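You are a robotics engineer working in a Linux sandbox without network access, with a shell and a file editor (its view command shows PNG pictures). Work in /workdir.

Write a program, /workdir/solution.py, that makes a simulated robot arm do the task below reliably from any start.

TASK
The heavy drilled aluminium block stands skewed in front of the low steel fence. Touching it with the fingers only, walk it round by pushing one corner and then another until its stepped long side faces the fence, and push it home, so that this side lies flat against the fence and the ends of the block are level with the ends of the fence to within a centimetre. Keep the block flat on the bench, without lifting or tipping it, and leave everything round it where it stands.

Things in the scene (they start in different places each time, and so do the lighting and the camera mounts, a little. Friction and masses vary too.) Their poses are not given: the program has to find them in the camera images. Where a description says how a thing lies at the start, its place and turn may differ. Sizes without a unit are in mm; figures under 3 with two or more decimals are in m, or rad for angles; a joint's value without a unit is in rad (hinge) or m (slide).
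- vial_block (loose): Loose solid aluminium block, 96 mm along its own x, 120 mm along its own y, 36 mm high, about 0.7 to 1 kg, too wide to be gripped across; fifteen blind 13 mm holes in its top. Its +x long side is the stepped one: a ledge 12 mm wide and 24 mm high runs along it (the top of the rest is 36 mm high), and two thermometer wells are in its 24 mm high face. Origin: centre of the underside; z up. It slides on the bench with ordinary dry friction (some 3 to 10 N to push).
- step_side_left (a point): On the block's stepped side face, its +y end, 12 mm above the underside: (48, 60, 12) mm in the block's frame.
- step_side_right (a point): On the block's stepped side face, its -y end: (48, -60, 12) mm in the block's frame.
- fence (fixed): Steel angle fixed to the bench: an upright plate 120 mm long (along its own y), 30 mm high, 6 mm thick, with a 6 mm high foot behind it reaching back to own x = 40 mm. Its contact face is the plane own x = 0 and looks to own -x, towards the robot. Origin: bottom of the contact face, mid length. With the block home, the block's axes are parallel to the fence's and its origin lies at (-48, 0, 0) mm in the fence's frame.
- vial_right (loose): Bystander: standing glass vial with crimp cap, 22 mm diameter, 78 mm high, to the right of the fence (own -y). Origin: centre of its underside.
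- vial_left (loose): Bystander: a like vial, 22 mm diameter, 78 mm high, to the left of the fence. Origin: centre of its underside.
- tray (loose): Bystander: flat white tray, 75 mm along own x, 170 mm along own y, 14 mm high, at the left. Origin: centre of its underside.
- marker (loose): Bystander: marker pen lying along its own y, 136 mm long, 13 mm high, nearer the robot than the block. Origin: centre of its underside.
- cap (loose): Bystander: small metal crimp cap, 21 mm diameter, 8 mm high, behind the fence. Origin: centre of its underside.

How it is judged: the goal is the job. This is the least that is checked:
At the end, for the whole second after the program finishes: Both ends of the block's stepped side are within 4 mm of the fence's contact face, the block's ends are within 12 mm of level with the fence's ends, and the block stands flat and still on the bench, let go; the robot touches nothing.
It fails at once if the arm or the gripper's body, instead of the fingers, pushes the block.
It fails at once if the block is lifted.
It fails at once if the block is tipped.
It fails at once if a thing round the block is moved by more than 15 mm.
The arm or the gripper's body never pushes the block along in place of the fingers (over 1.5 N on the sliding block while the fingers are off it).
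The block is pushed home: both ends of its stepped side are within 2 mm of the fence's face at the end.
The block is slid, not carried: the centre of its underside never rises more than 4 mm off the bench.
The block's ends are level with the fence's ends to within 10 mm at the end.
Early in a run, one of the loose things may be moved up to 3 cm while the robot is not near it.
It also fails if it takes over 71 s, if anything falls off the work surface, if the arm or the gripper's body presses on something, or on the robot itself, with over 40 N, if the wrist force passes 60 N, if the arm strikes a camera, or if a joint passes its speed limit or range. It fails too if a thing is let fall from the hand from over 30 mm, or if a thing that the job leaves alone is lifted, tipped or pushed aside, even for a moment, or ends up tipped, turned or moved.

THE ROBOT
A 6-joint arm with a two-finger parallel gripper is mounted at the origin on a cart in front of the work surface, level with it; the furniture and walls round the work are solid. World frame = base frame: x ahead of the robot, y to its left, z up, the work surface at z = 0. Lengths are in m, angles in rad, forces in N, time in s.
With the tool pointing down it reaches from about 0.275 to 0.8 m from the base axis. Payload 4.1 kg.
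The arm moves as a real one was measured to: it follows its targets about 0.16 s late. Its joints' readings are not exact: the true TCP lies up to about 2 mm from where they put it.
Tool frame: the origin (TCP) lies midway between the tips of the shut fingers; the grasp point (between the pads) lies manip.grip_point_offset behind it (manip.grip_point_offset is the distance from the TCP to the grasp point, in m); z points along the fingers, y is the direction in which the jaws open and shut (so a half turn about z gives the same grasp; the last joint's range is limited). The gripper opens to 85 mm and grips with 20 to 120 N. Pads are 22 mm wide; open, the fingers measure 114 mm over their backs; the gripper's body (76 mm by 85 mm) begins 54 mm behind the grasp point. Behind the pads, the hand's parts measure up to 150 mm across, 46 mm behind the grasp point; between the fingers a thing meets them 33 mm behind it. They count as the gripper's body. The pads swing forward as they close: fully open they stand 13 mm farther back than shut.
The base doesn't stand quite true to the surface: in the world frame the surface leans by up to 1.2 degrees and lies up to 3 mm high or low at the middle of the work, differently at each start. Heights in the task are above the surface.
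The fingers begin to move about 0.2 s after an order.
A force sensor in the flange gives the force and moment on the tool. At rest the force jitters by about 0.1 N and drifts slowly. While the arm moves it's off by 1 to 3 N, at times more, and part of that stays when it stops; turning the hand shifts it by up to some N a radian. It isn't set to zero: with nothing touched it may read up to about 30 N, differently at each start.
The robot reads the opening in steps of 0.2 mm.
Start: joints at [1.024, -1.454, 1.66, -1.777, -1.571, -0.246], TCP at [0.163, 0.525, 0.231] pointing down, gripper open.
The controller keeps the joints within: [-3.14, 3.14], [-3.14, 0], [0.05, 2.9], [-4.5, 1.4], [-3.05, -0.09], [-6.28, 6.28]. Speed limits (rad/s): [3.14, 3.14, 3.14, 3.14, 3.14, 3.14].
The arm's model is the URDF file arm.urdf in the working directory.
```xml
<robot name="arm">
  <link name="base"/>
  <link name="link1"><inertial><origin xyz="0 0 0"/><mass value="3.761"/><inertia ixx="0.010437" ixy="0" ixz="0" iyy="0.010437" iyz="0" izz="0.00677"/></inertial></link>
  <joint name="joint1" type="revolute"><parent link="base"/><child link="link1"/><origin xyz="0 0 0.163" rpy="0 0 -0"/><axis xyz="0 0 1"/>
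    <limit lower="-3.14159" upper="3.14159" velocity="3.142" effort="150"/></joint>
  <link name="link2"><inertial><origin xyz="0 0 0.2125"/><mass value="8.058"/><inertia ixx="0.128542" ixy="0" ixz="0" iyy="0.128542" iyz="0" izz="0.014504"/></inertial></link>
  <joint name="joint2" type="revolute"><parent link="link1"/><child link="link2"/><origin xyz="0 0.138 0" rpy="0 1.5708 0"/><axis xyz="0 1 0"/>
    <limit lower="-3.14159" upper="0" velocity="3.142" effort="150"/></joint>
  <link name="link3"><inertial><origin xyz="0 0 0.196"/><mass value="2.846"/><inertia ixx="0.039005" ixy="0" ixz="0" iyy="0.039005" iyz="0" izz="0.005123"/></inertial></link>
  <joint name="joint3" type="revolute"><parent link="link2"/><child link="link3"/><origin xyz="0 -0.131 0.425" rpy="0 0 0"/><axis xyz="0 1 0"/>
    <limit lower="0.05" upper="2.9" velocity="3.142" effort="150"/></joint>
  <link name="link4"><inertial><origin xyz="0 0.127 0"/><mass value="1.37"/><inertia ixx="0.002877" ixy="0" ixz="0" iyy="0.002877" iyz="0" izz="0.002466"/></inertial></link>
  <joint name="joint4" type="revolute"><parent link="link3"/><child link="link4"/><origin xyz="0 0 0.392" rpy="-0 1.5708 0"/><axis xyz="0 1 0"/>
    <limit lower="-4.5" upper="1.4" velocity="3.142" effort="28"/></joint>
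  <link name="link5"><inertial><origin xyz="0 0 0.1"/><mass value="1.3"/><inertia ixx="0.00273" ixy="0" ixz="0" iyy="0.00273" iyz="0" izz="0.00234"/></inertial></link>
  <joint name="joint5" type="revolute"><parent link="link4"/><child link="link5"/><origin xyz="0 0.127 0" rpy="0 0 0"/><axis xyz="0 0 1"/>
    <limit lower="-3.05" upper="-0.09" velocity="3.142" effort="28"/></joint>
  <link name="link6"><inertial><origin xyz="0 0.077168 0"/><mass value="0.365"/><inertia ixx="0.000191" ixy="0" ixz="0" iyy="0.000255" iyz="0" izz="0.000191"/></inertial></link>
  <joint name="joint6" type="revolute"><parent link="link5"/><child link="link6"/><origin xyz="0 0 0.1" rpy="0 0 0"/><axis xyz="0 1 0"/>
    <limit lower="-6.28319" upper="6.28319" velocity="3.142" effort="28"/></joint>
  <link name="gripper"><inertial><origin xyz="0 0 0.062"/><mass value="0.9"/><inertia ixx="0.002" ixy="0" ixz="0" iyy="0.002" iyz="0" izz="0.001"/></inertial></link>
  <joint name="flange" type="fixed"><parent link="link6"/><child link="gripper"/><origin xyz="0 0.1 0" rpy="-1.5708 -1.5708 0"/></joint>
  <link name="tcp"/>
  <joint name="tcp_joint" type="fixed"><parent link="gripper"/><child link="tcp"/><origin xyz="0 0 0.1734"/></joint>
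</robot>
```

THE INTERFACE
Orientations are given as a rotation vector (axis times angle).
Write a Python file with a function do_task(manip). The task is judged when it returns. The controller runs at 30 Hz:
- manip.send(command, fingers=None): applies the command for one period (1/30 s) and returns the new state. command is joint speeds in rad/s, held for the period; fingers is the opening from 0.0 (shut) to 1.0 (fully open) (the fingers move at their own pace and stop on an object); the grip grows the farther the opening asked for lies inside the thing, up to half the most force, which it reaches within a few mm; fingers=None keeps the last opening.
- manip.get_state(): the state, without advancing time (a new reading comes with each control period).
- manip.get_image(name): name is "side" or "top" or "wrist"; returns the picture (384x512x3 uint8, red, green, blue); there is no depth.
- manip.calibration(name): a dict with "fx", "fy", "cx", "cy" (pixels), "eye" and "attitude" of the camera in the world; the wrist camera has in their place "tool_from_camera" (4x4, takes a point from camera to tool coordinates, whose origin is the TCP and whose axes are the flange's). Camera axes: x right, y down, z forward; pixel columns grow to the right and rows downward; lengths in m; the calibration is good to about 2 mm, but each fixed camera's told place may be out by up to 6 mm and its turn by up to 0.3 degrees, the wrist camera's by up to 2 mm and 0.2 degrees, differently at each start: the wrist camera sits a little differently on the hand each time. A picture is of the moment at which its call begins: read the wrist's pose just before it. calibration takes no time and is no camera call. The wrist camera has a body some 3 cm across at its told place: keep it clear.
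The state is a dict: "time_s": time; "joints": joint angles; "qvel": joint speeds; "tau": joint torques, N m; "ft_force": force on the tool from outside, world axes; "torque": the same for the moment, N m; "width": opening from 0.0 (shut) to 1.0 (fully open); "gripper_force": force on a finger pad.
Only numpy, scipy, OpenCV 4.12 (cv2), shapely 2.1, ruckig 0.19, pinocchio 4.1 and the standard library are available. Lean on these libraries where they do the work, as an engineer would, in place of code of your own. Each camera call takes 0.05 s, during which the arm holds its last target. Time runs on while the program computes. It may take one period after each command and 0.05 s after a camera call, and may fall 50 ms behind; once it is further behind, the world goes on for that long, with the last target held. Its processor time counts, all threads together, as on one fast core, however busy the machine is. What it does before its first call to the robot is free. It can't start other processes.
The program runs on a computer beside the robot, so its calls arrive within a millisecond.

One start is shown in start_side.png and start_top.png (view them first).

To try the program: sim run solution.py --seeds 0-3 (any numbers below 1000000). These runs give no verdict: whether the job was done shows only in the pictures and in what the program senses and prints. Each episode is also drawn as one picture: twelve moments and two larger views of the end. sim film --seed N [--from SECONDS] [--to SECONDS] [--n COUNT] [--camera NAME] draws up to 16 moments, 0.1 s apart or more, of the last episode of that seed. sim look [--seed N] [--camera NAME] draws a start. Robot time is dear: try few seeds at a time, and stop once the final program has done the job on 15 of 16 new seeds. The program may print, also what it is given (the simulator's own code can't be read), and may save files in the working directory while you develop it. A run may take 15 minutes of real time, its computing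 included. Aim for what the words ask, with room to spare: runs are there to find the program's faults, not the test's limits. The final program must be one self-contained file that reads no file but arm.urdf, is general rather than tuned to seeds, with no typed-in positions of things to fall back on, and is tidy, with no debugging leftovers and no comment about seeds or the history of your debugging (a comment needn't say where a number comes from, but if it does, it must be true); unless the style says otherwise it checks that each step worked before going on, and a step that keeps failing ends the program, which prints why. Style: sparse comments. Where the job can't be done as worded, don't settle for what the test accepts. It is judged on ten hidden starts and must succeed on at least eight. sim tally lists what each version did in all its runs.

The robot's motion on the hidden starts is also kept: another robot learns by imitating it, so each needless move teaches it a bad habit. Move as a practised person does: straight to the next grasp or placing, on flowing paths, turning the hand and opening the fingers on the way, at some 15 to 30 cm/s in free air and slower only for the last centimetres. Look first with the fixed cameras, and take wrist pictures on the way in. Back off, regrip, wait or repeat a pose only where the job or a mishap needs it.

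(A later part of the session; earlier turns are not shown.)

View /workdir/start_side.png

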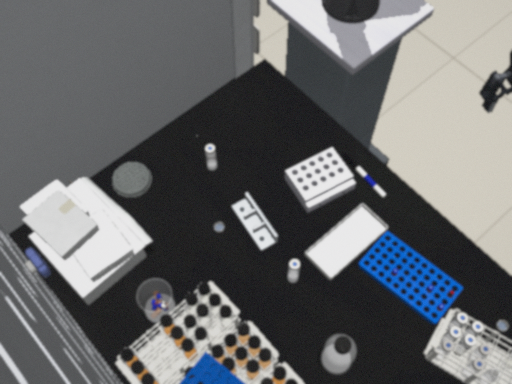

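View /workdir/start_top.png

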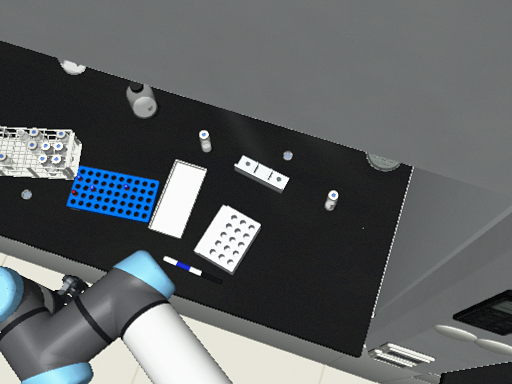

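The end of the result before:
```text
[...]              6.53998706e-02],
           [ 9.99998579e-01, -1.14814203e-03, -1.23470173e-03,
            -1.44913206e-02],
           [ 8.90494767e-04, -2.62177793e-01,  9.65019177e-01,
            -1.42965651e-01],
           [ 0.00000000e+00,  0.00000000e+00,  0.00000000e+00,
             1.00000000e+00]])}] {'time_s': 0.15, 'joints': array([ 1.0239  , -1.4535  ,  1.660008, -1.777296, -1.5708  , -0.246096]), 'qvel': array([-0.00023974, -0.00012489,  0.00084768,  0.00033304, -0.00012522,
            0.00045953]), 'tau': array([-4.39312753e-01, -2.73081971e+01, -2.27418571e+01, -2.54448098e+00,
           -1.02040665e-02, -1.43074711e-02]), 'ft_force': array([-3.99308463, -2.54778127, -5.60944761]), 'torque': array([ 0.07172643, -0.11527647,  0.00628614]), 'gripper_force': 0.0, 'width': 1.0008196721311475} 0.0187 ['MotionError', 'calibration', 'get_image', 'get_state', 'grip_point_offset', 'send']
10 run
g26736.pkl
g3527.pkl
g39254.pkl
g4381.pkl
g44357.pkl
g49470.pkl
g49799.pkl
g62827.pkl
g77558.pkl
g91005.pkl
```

```bash
cd /workdir; i=0; for k in 39254 44357 49470 91005 4381 3527 62827 26736 77558 49799; do mv data/g$k.pkl data/s$i.pkl; i=$((i+1)); done
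cat > dev/ortho.py <<'E'
import pickle,numpy as np,cv2
from scipy.spatial.transform import Rotation as Ro
def ortho(img,c,z,res=0.0013):
    R=Ro.from_rotvec(c['attitude']).as_matrix()
    xs=np.arange(0.85,0.25,-res); ys=np.arange(0.35,-0.35,-res)
    X,Y=np.meshgrid(xs,ys,indexing='ij')
    P=(np.stack([X,Y,X*0+z],-1)-c['eye'])@R
    return cv2.remap(img,(c['fx']*P[...,0]/P[...,2]+c['cx']).astype('f4'),(c['fy']*P[...,1]/P[...,2]+c['cy']).astype('f4'),cv2.INTER_CUBIC)
for cam in ('top','side'):
    o=[ortho(*pickle.load(open(f'data/s{i}.pkl','rb'))[cam],0.03) for i in range(9)]
    cv2.imwrite(f'pics/o_{cam}.png',np.vstack([np.hstack(o[i:i+3]) for i in (0,3,6)])[...,::-1])
E
python3 dev/ortho.py
```

View /workdir/pics/o_top.png

View /workdir/pics/o_side.png

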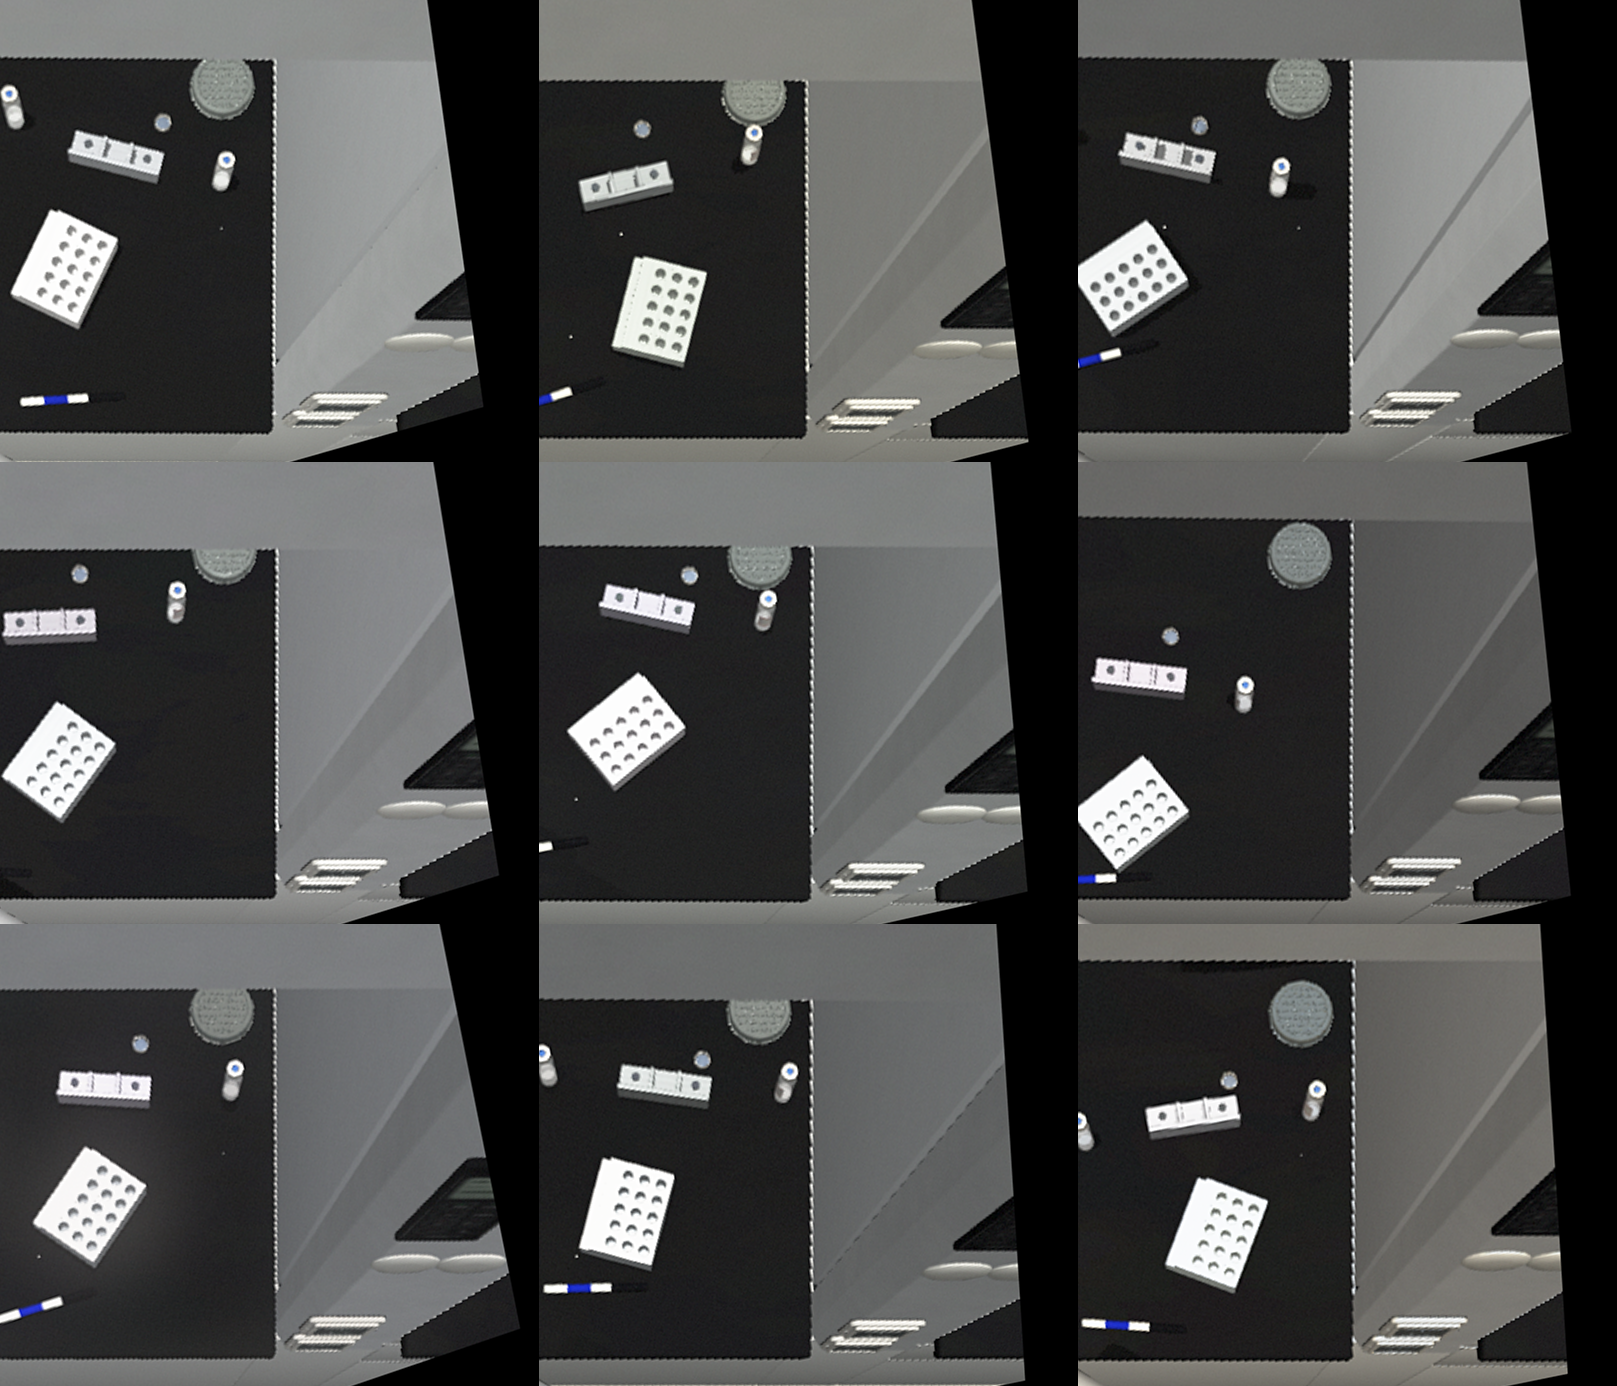

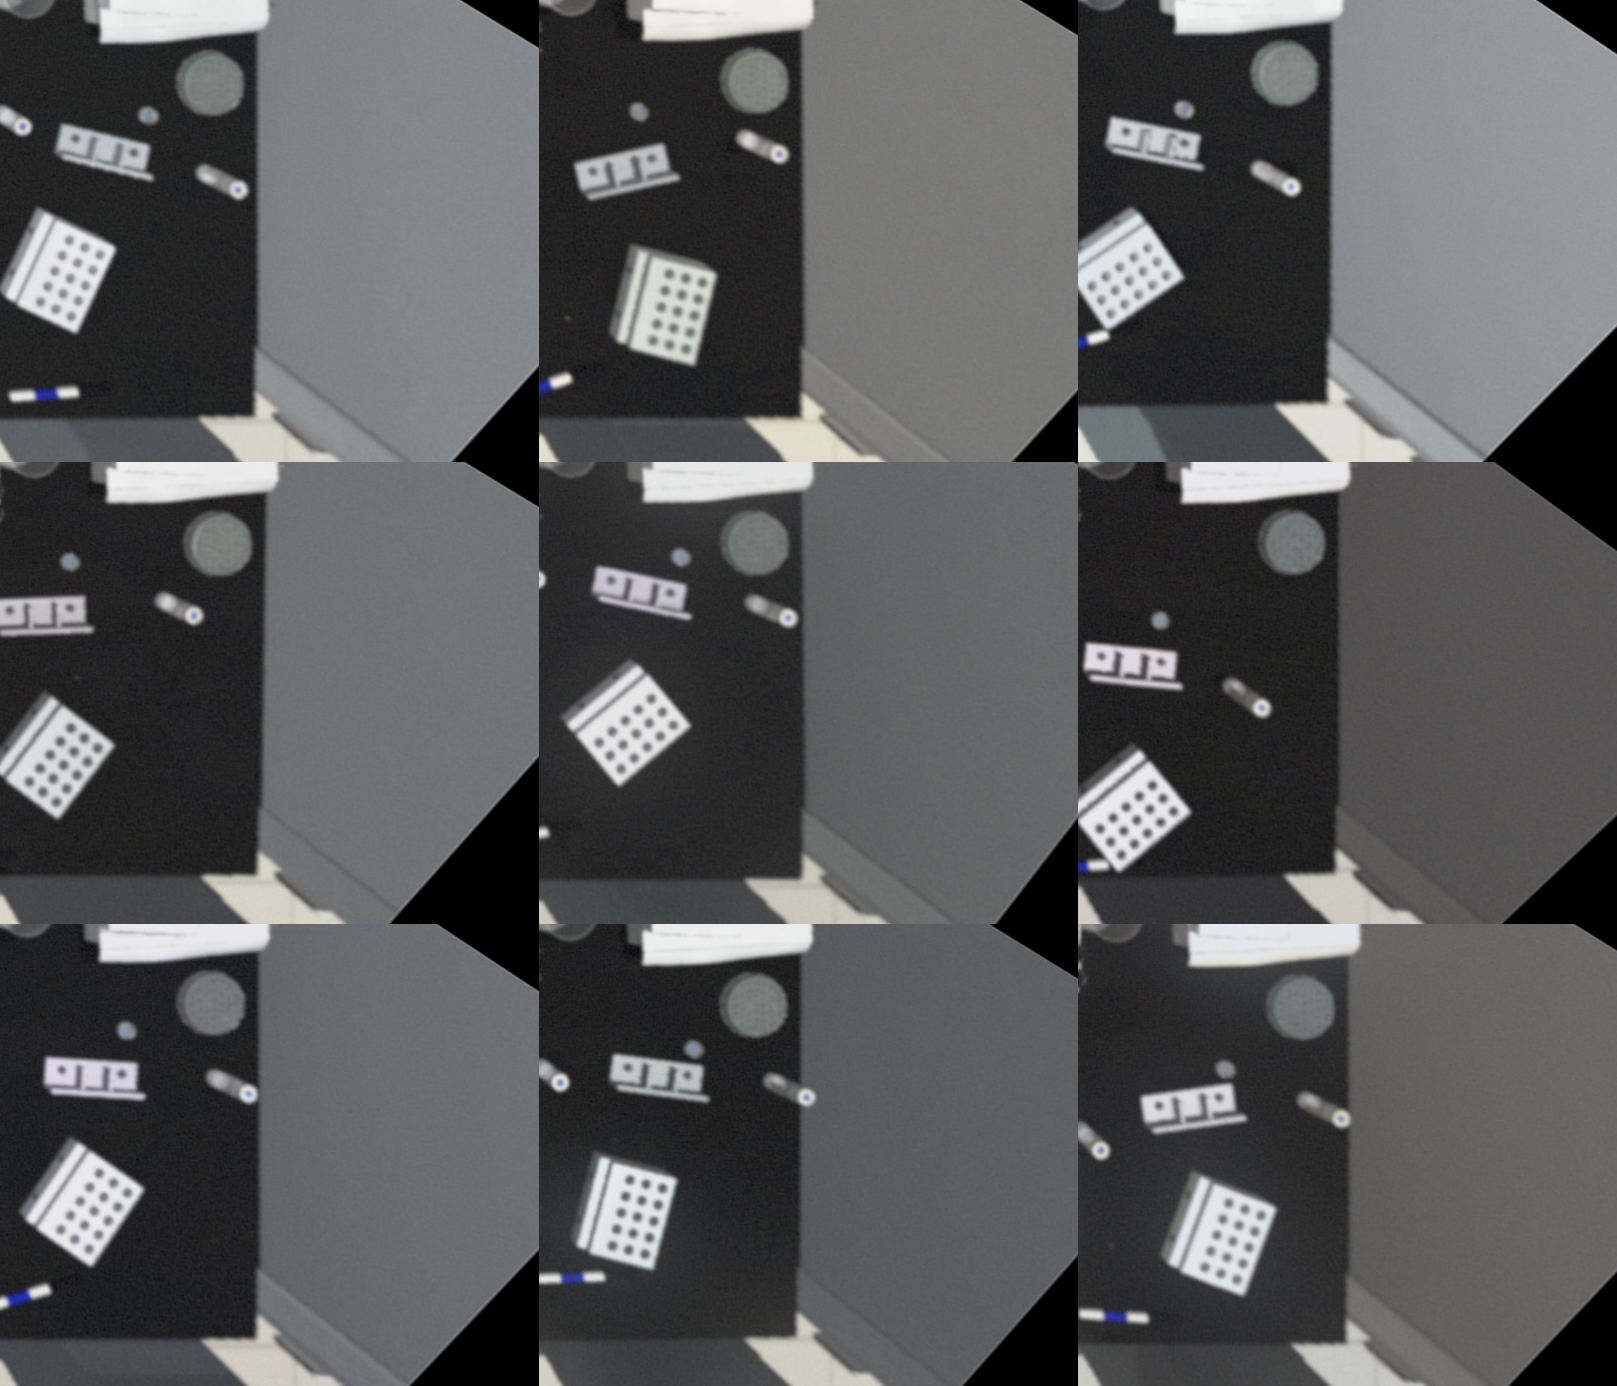

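```bash
cd /workdir; sed -i 's/ys=np.arange(0.35,-0.35,-res)/ys=np.arange(0.65,-0.05,-res)/; s/range(9)\]/range(1,10)]/' dev/ortho.py; python3 dev/ortho.py
python3 - <<'E'
import pickle,cv2,numpy as np
o=[]
for i in (0,2):
  d=pickle.load(open(f'data/s{i}.pkl','rb'))
  o.append(np.hstack([cv2.resize(d['top'][0][130:310,180:380],None,fx=4,fy=4,interpolation=cv2.INTER_CUBIC),cv2.resize(d['side'][0][110:290,150:350],None,fx=4,fy=4,interpolation=cv2.INTER_CUBIC)]))
cv2.imwrite('pics/z.png',np.vstack(o)[...,::-1])
E
```

View /workdir/pics/o_top.png

View /workdir/pics/z.png

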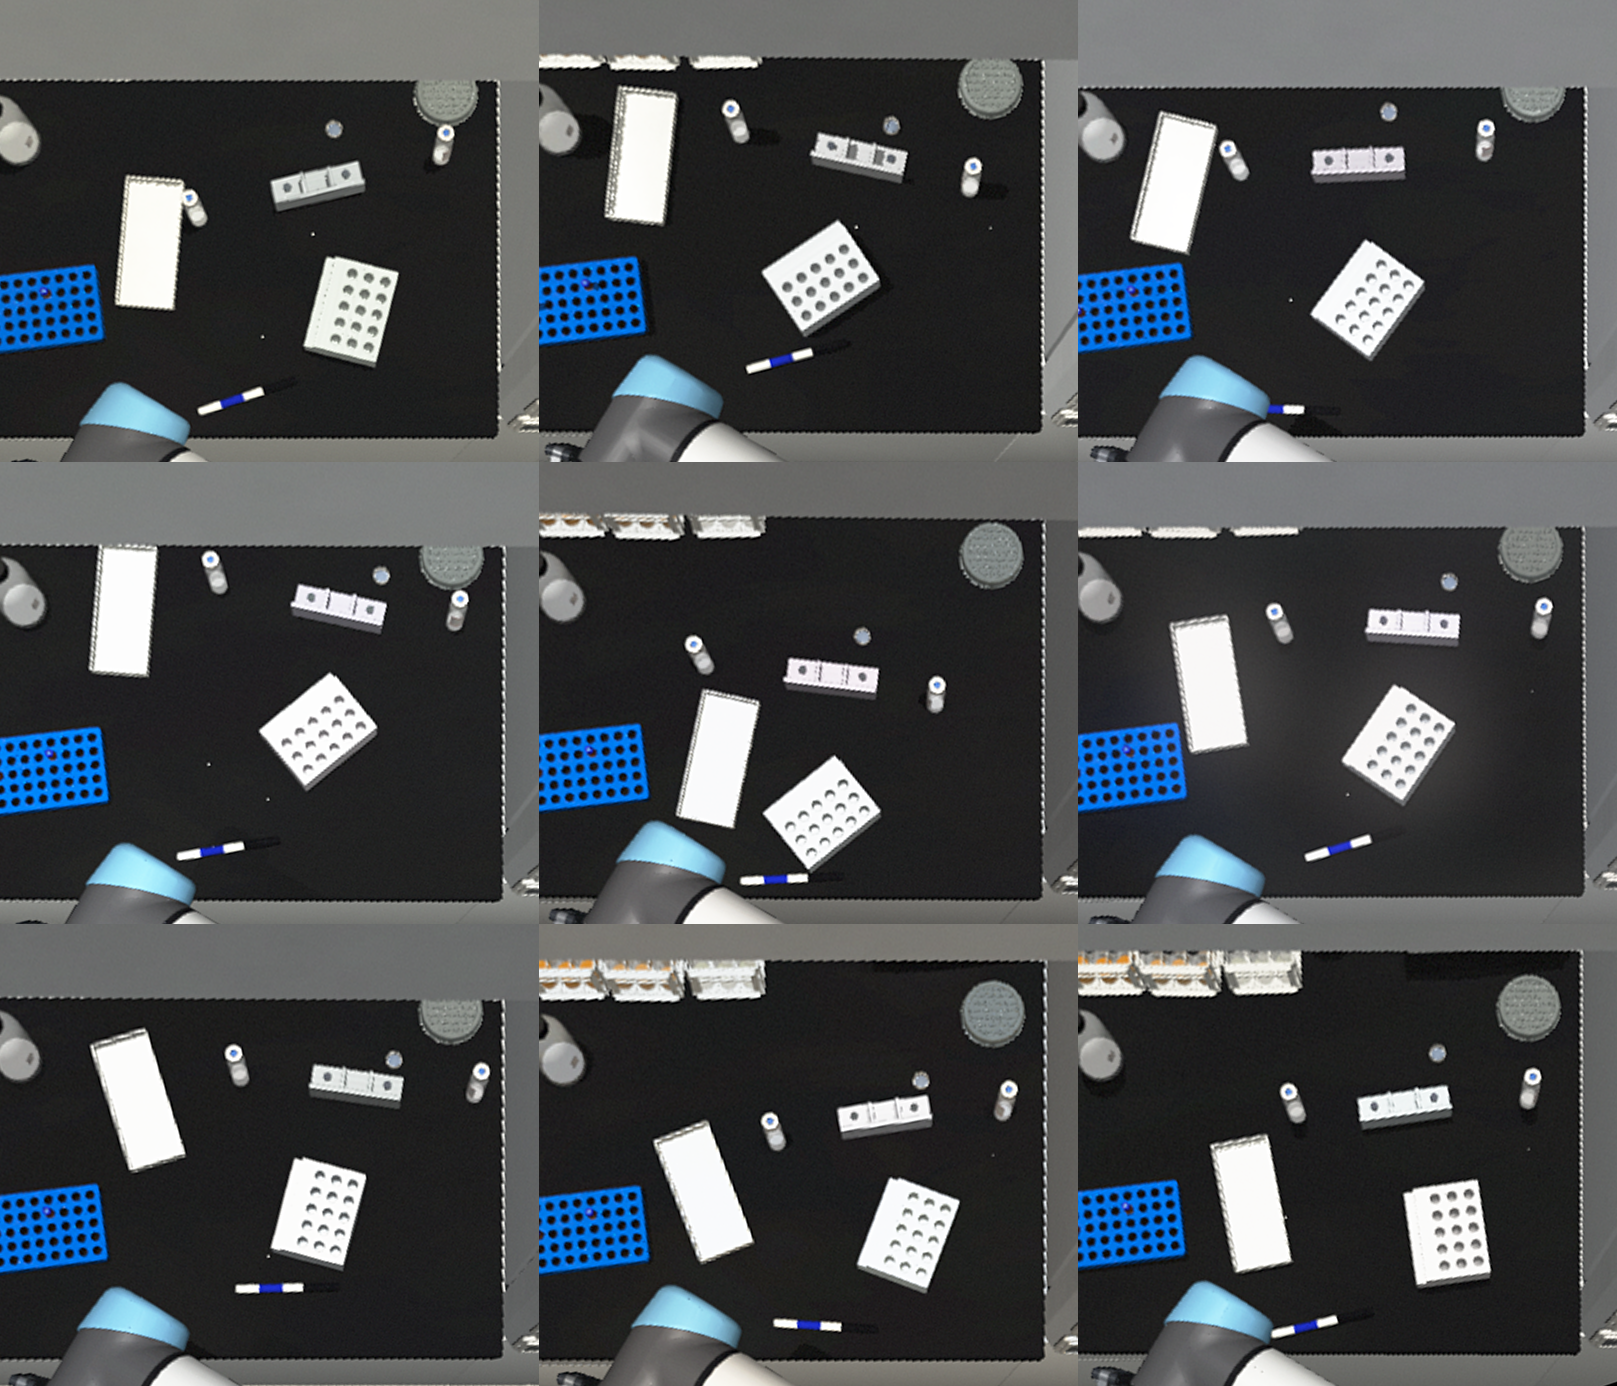

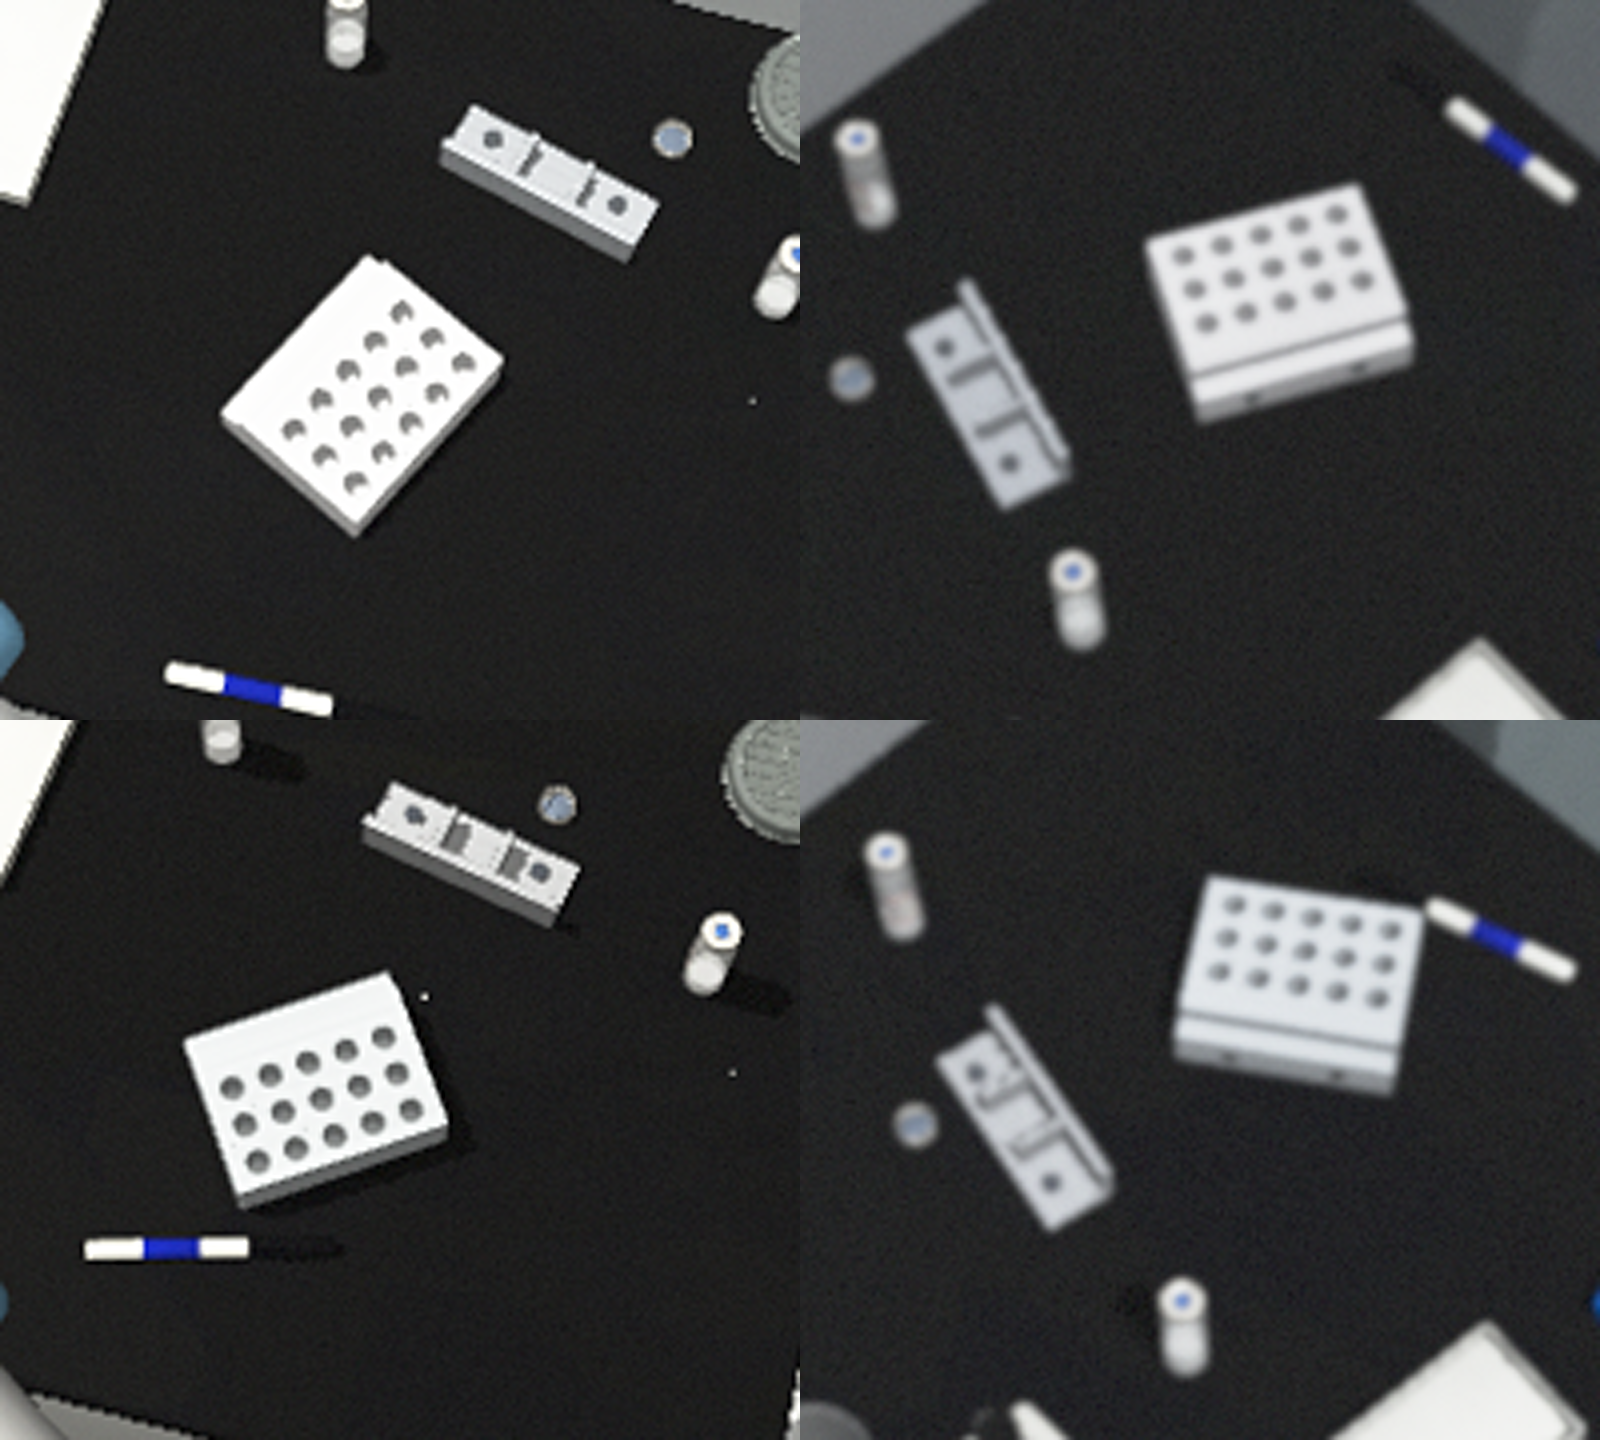

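```bash
cd /workdir; ls pics; sim look --seed 8 --camera nonsense; python3 - <<'E'
import pickle,cv2,numpy as np
from scipy.spatial.transform import Rotation as Ro
o=[]
d=pickle.load(open(f'data/s8.pkl','rb'))
for n in ('top','side'):
  im,c=d[n]; im=cv2.resize(im,None,fx=2,fy=2,interpolation=cv2.INTER_CUBIC)
  R=Ro.from_rotvec(c['attitude']).as_matrix()
  def pr(p):
    P=(np.array(p)-c['eye'])@R; return (int(2*(c['fx']*P[0]/P[2]+c['cx'])),int(2*(c['fy']*P[1]/P[2]+c['cy'])))
  for x in (.3,.5):
    cv2.line(im,pr((x,0,0)),pr((x,0,.6)),(255,0,0)); cv2.line(im,pr((x,0,0)),pr((x,.5,0)),(255,0,0))
  cv2.line(im,pr((.2,0,0)),pr((.9,0,0)),(0,255,0))
  o.append(im)
cv2.imwrite('pics/z.png',np.hstack(o)[...,::-1])
E
```

View /workdir/pics/z.png

```text
look_1.png
look_2.png
look_3.png
look_4.png
o_side.png
o_top.png
z.png
refused: cameras: side, top, wrist
```

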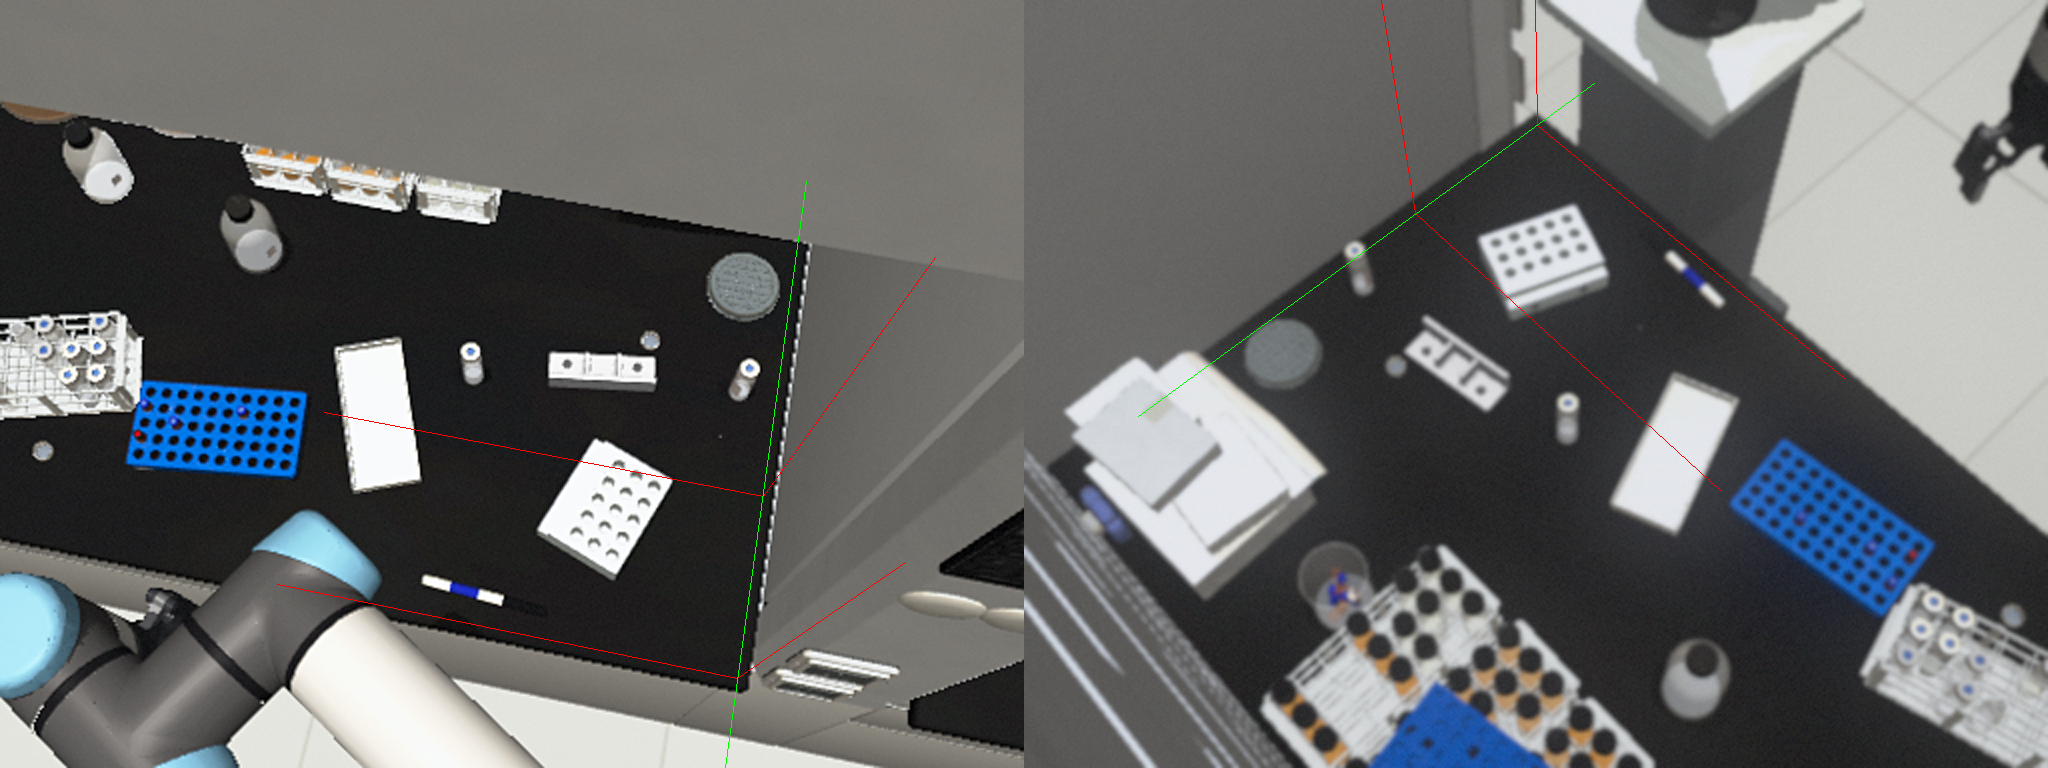

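```bash
cd /workdir; cat > dev/e1.py <<'E'
import pickle,numpy as np,cv2,pinocchio as pin
from scipy.spatial.transform import Rotation as Ro
M=pin.buildModelFromUrdf('arm.urdf');D=M.createData();F=M.getFrameId('tcp')
def fk(q):
    pin.framesForwardKinematics(M,D,q);return D.oMf[F].homogeneous.copy()
def ik(p,R,q):
    q=q.copy()
    for _ in range(8):
        T=fk(q);e=np.r_[p-T[:3,3],pin.log3(R@T[:3,:3].T)]
        q+=np.linalg.solve(pin.computeFrameJacobian(M,D,q,F,pin.LOCAL_WORLD_ALIGNED),e)
    return q
def Rt(yaw,lean=0): return Ro.from_euler('x',-lean).as_matrix()@Ro.from_euler('z',yaw).as_matrix()@np.diag([1,-1,-1.])
def ortho(img,c,z,res=0.001):
    R=Ro.from_rotvec(c['attitude']).as_matrix()
    X,Y=np.meshgrid(np.arange(0.25,0.8,res),np.arange(0,0.6,res))
    P=(np.stack([X,Y,X*0+z],-1)-c['eye'])@R
    return cv2.remap(img,(c['fx']*P[...,0]/P[...,2]+c['cx']).astype('f4'),(c['fy']*P[...,1]/P[...,2]+c['cy']).astype('f4'),cv2.INTER_LINEAR)
def block(img,c):
    g=ortho(img,c,.036).min(2);cs,h=cv2.findContours((g>170).astype('u1'),cv2.RETR_CCOMP,cv2.CHAIN_APPROX_NONE)
    k=max(range(len(cs)),key=lambda i:(h[0][:,3]==i).sum() if 9000<cv2.contourArea(cs[i])<13000 else -1)
    H=np.array([cs[i][:,0].mean(0) for i in range(len(cs)) if h[0][i,3]==k and len(cs[i])>15])
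    ctr=np.array(cv2.minAreaRect(cs[k])[0]);u=np.linalg.svd(H-H.mean(0))[2][1]
    if u@(ctr-H.mean(0))<0:u=-u
    return np.r_[ctr/1000+[.25,0],np.arctan2(u[1],u[0])]
def do_task(m):
    b=block(m.get_image('top'),m.calibration('top'));print(b)
    log=[];pics=[];S={'q':m.get_state()['joints'].copy()}
    T=fk(S['q']);cur=[np.r_[T[:3,3],np.arctan2(T[1,0],T[0,0]),0]];print(cur)
    def snap(n='wrist'):
        s=m.get_state();pics.append((n,s,fk(s['joints']),m.get_image(n)))
    def go(g,dur,every=0,f=0.,lin=False):
        a=cur[0];t0=m.get_state()['time_s'];k=0;g=np.array(g)
        while True:
            u=min(1,(m.get_state()['time_s']-t0+1/30)/dur);w=u if lin else u**3*(10-15*u+6*u*u);x=a+(g-a)*w
            q=ik(x[:3],Rt(x[3],x[4]),S['q']);v=np.clip((q-S['q'])*30,-2.8,2.8);s=m.send(v,f);S['q']=S['q']+v/30
            log.append((s,fk(S['q']),fk(s['joints'])));k+=1
            if every and k%every==0:snap()
            if u>=1:break
        cur[0]=g
    c,s=np.cos(b[2]),np.sin(b[2]);W=lambda x,y:b[:2]+[c*x-s*y,s*x+c*y]
    yaw=b[2]-np.pi/2
    go([*W(.022,.085),.16,yaw,0],2.5,10);go(cur[0],.4);snap();snap('top');snap('side')
    go([*W(.022,.085),.021,yaw,0],1.2,6);go(cur[0],.4);snap();snap('top');snap('side')
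    go([*W(.022,.045),.021,yaw,0],1.3,3,lin=True)
    go([*W(.022,.000),.021,yaw,0],1.3,1,lin=True);go(cur[0],.4);snap();snap('top');snap('side')
    go([*W(.022,.010),.12,yaw,0],1.,0);go(cur[0],.4);snap();snap('top');snap('side')
    pickle.dump((b,log,pics,{n:m.calibration(n) for n in('top','side','wrist')}),open('data/e1.pkl','wb'))
E
cd /workdir; python3 - <<'E'
import sys,pickle;sys.path.insert(0,'dev')
from e1 import *
for i in range(10): print(i,block(*pickle.load(open(f'data/s{i}.pkl','rb'))['top']))
E
sim run dev/e1.py --seeds 0
```

```text
0 [0.50245436 0.26655902 1.12137295]
1 [0.53224374 0.44547168 1.57079633]
2 [0.49038458 0.28392307 0.58863805]
3 [0.46183981 0.27390097 0.92110325]
4 [0.50215596 0.2368094  0.66536935]
5 [0.46322192 0.41670242 2.9292821 ]
6 [0.48455469 0.23393391 0.95221394]
7 [0.47546762 0.23587694 1.3049338 ]
8 [0.44771481 0.17026712 1.19123575]
9 [0.44826001 0.17068001 1.71604291]
seed 0: ran (11.1 s)
  peaks (forces smoothed over 0.04 s; joint_speed as a share of its limit): {'wrist_N': 2.53, 'joint_speed': 0.26}
  printed:
    [0.50245436 0.26655902 1.12137295]
    [array([0.16294144, 0.52529472, 0.23130654, 1.26999967, 0.        ])]
seed 0 drawn, picture: /workdir/pics/film_11_0.png
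1 run
```

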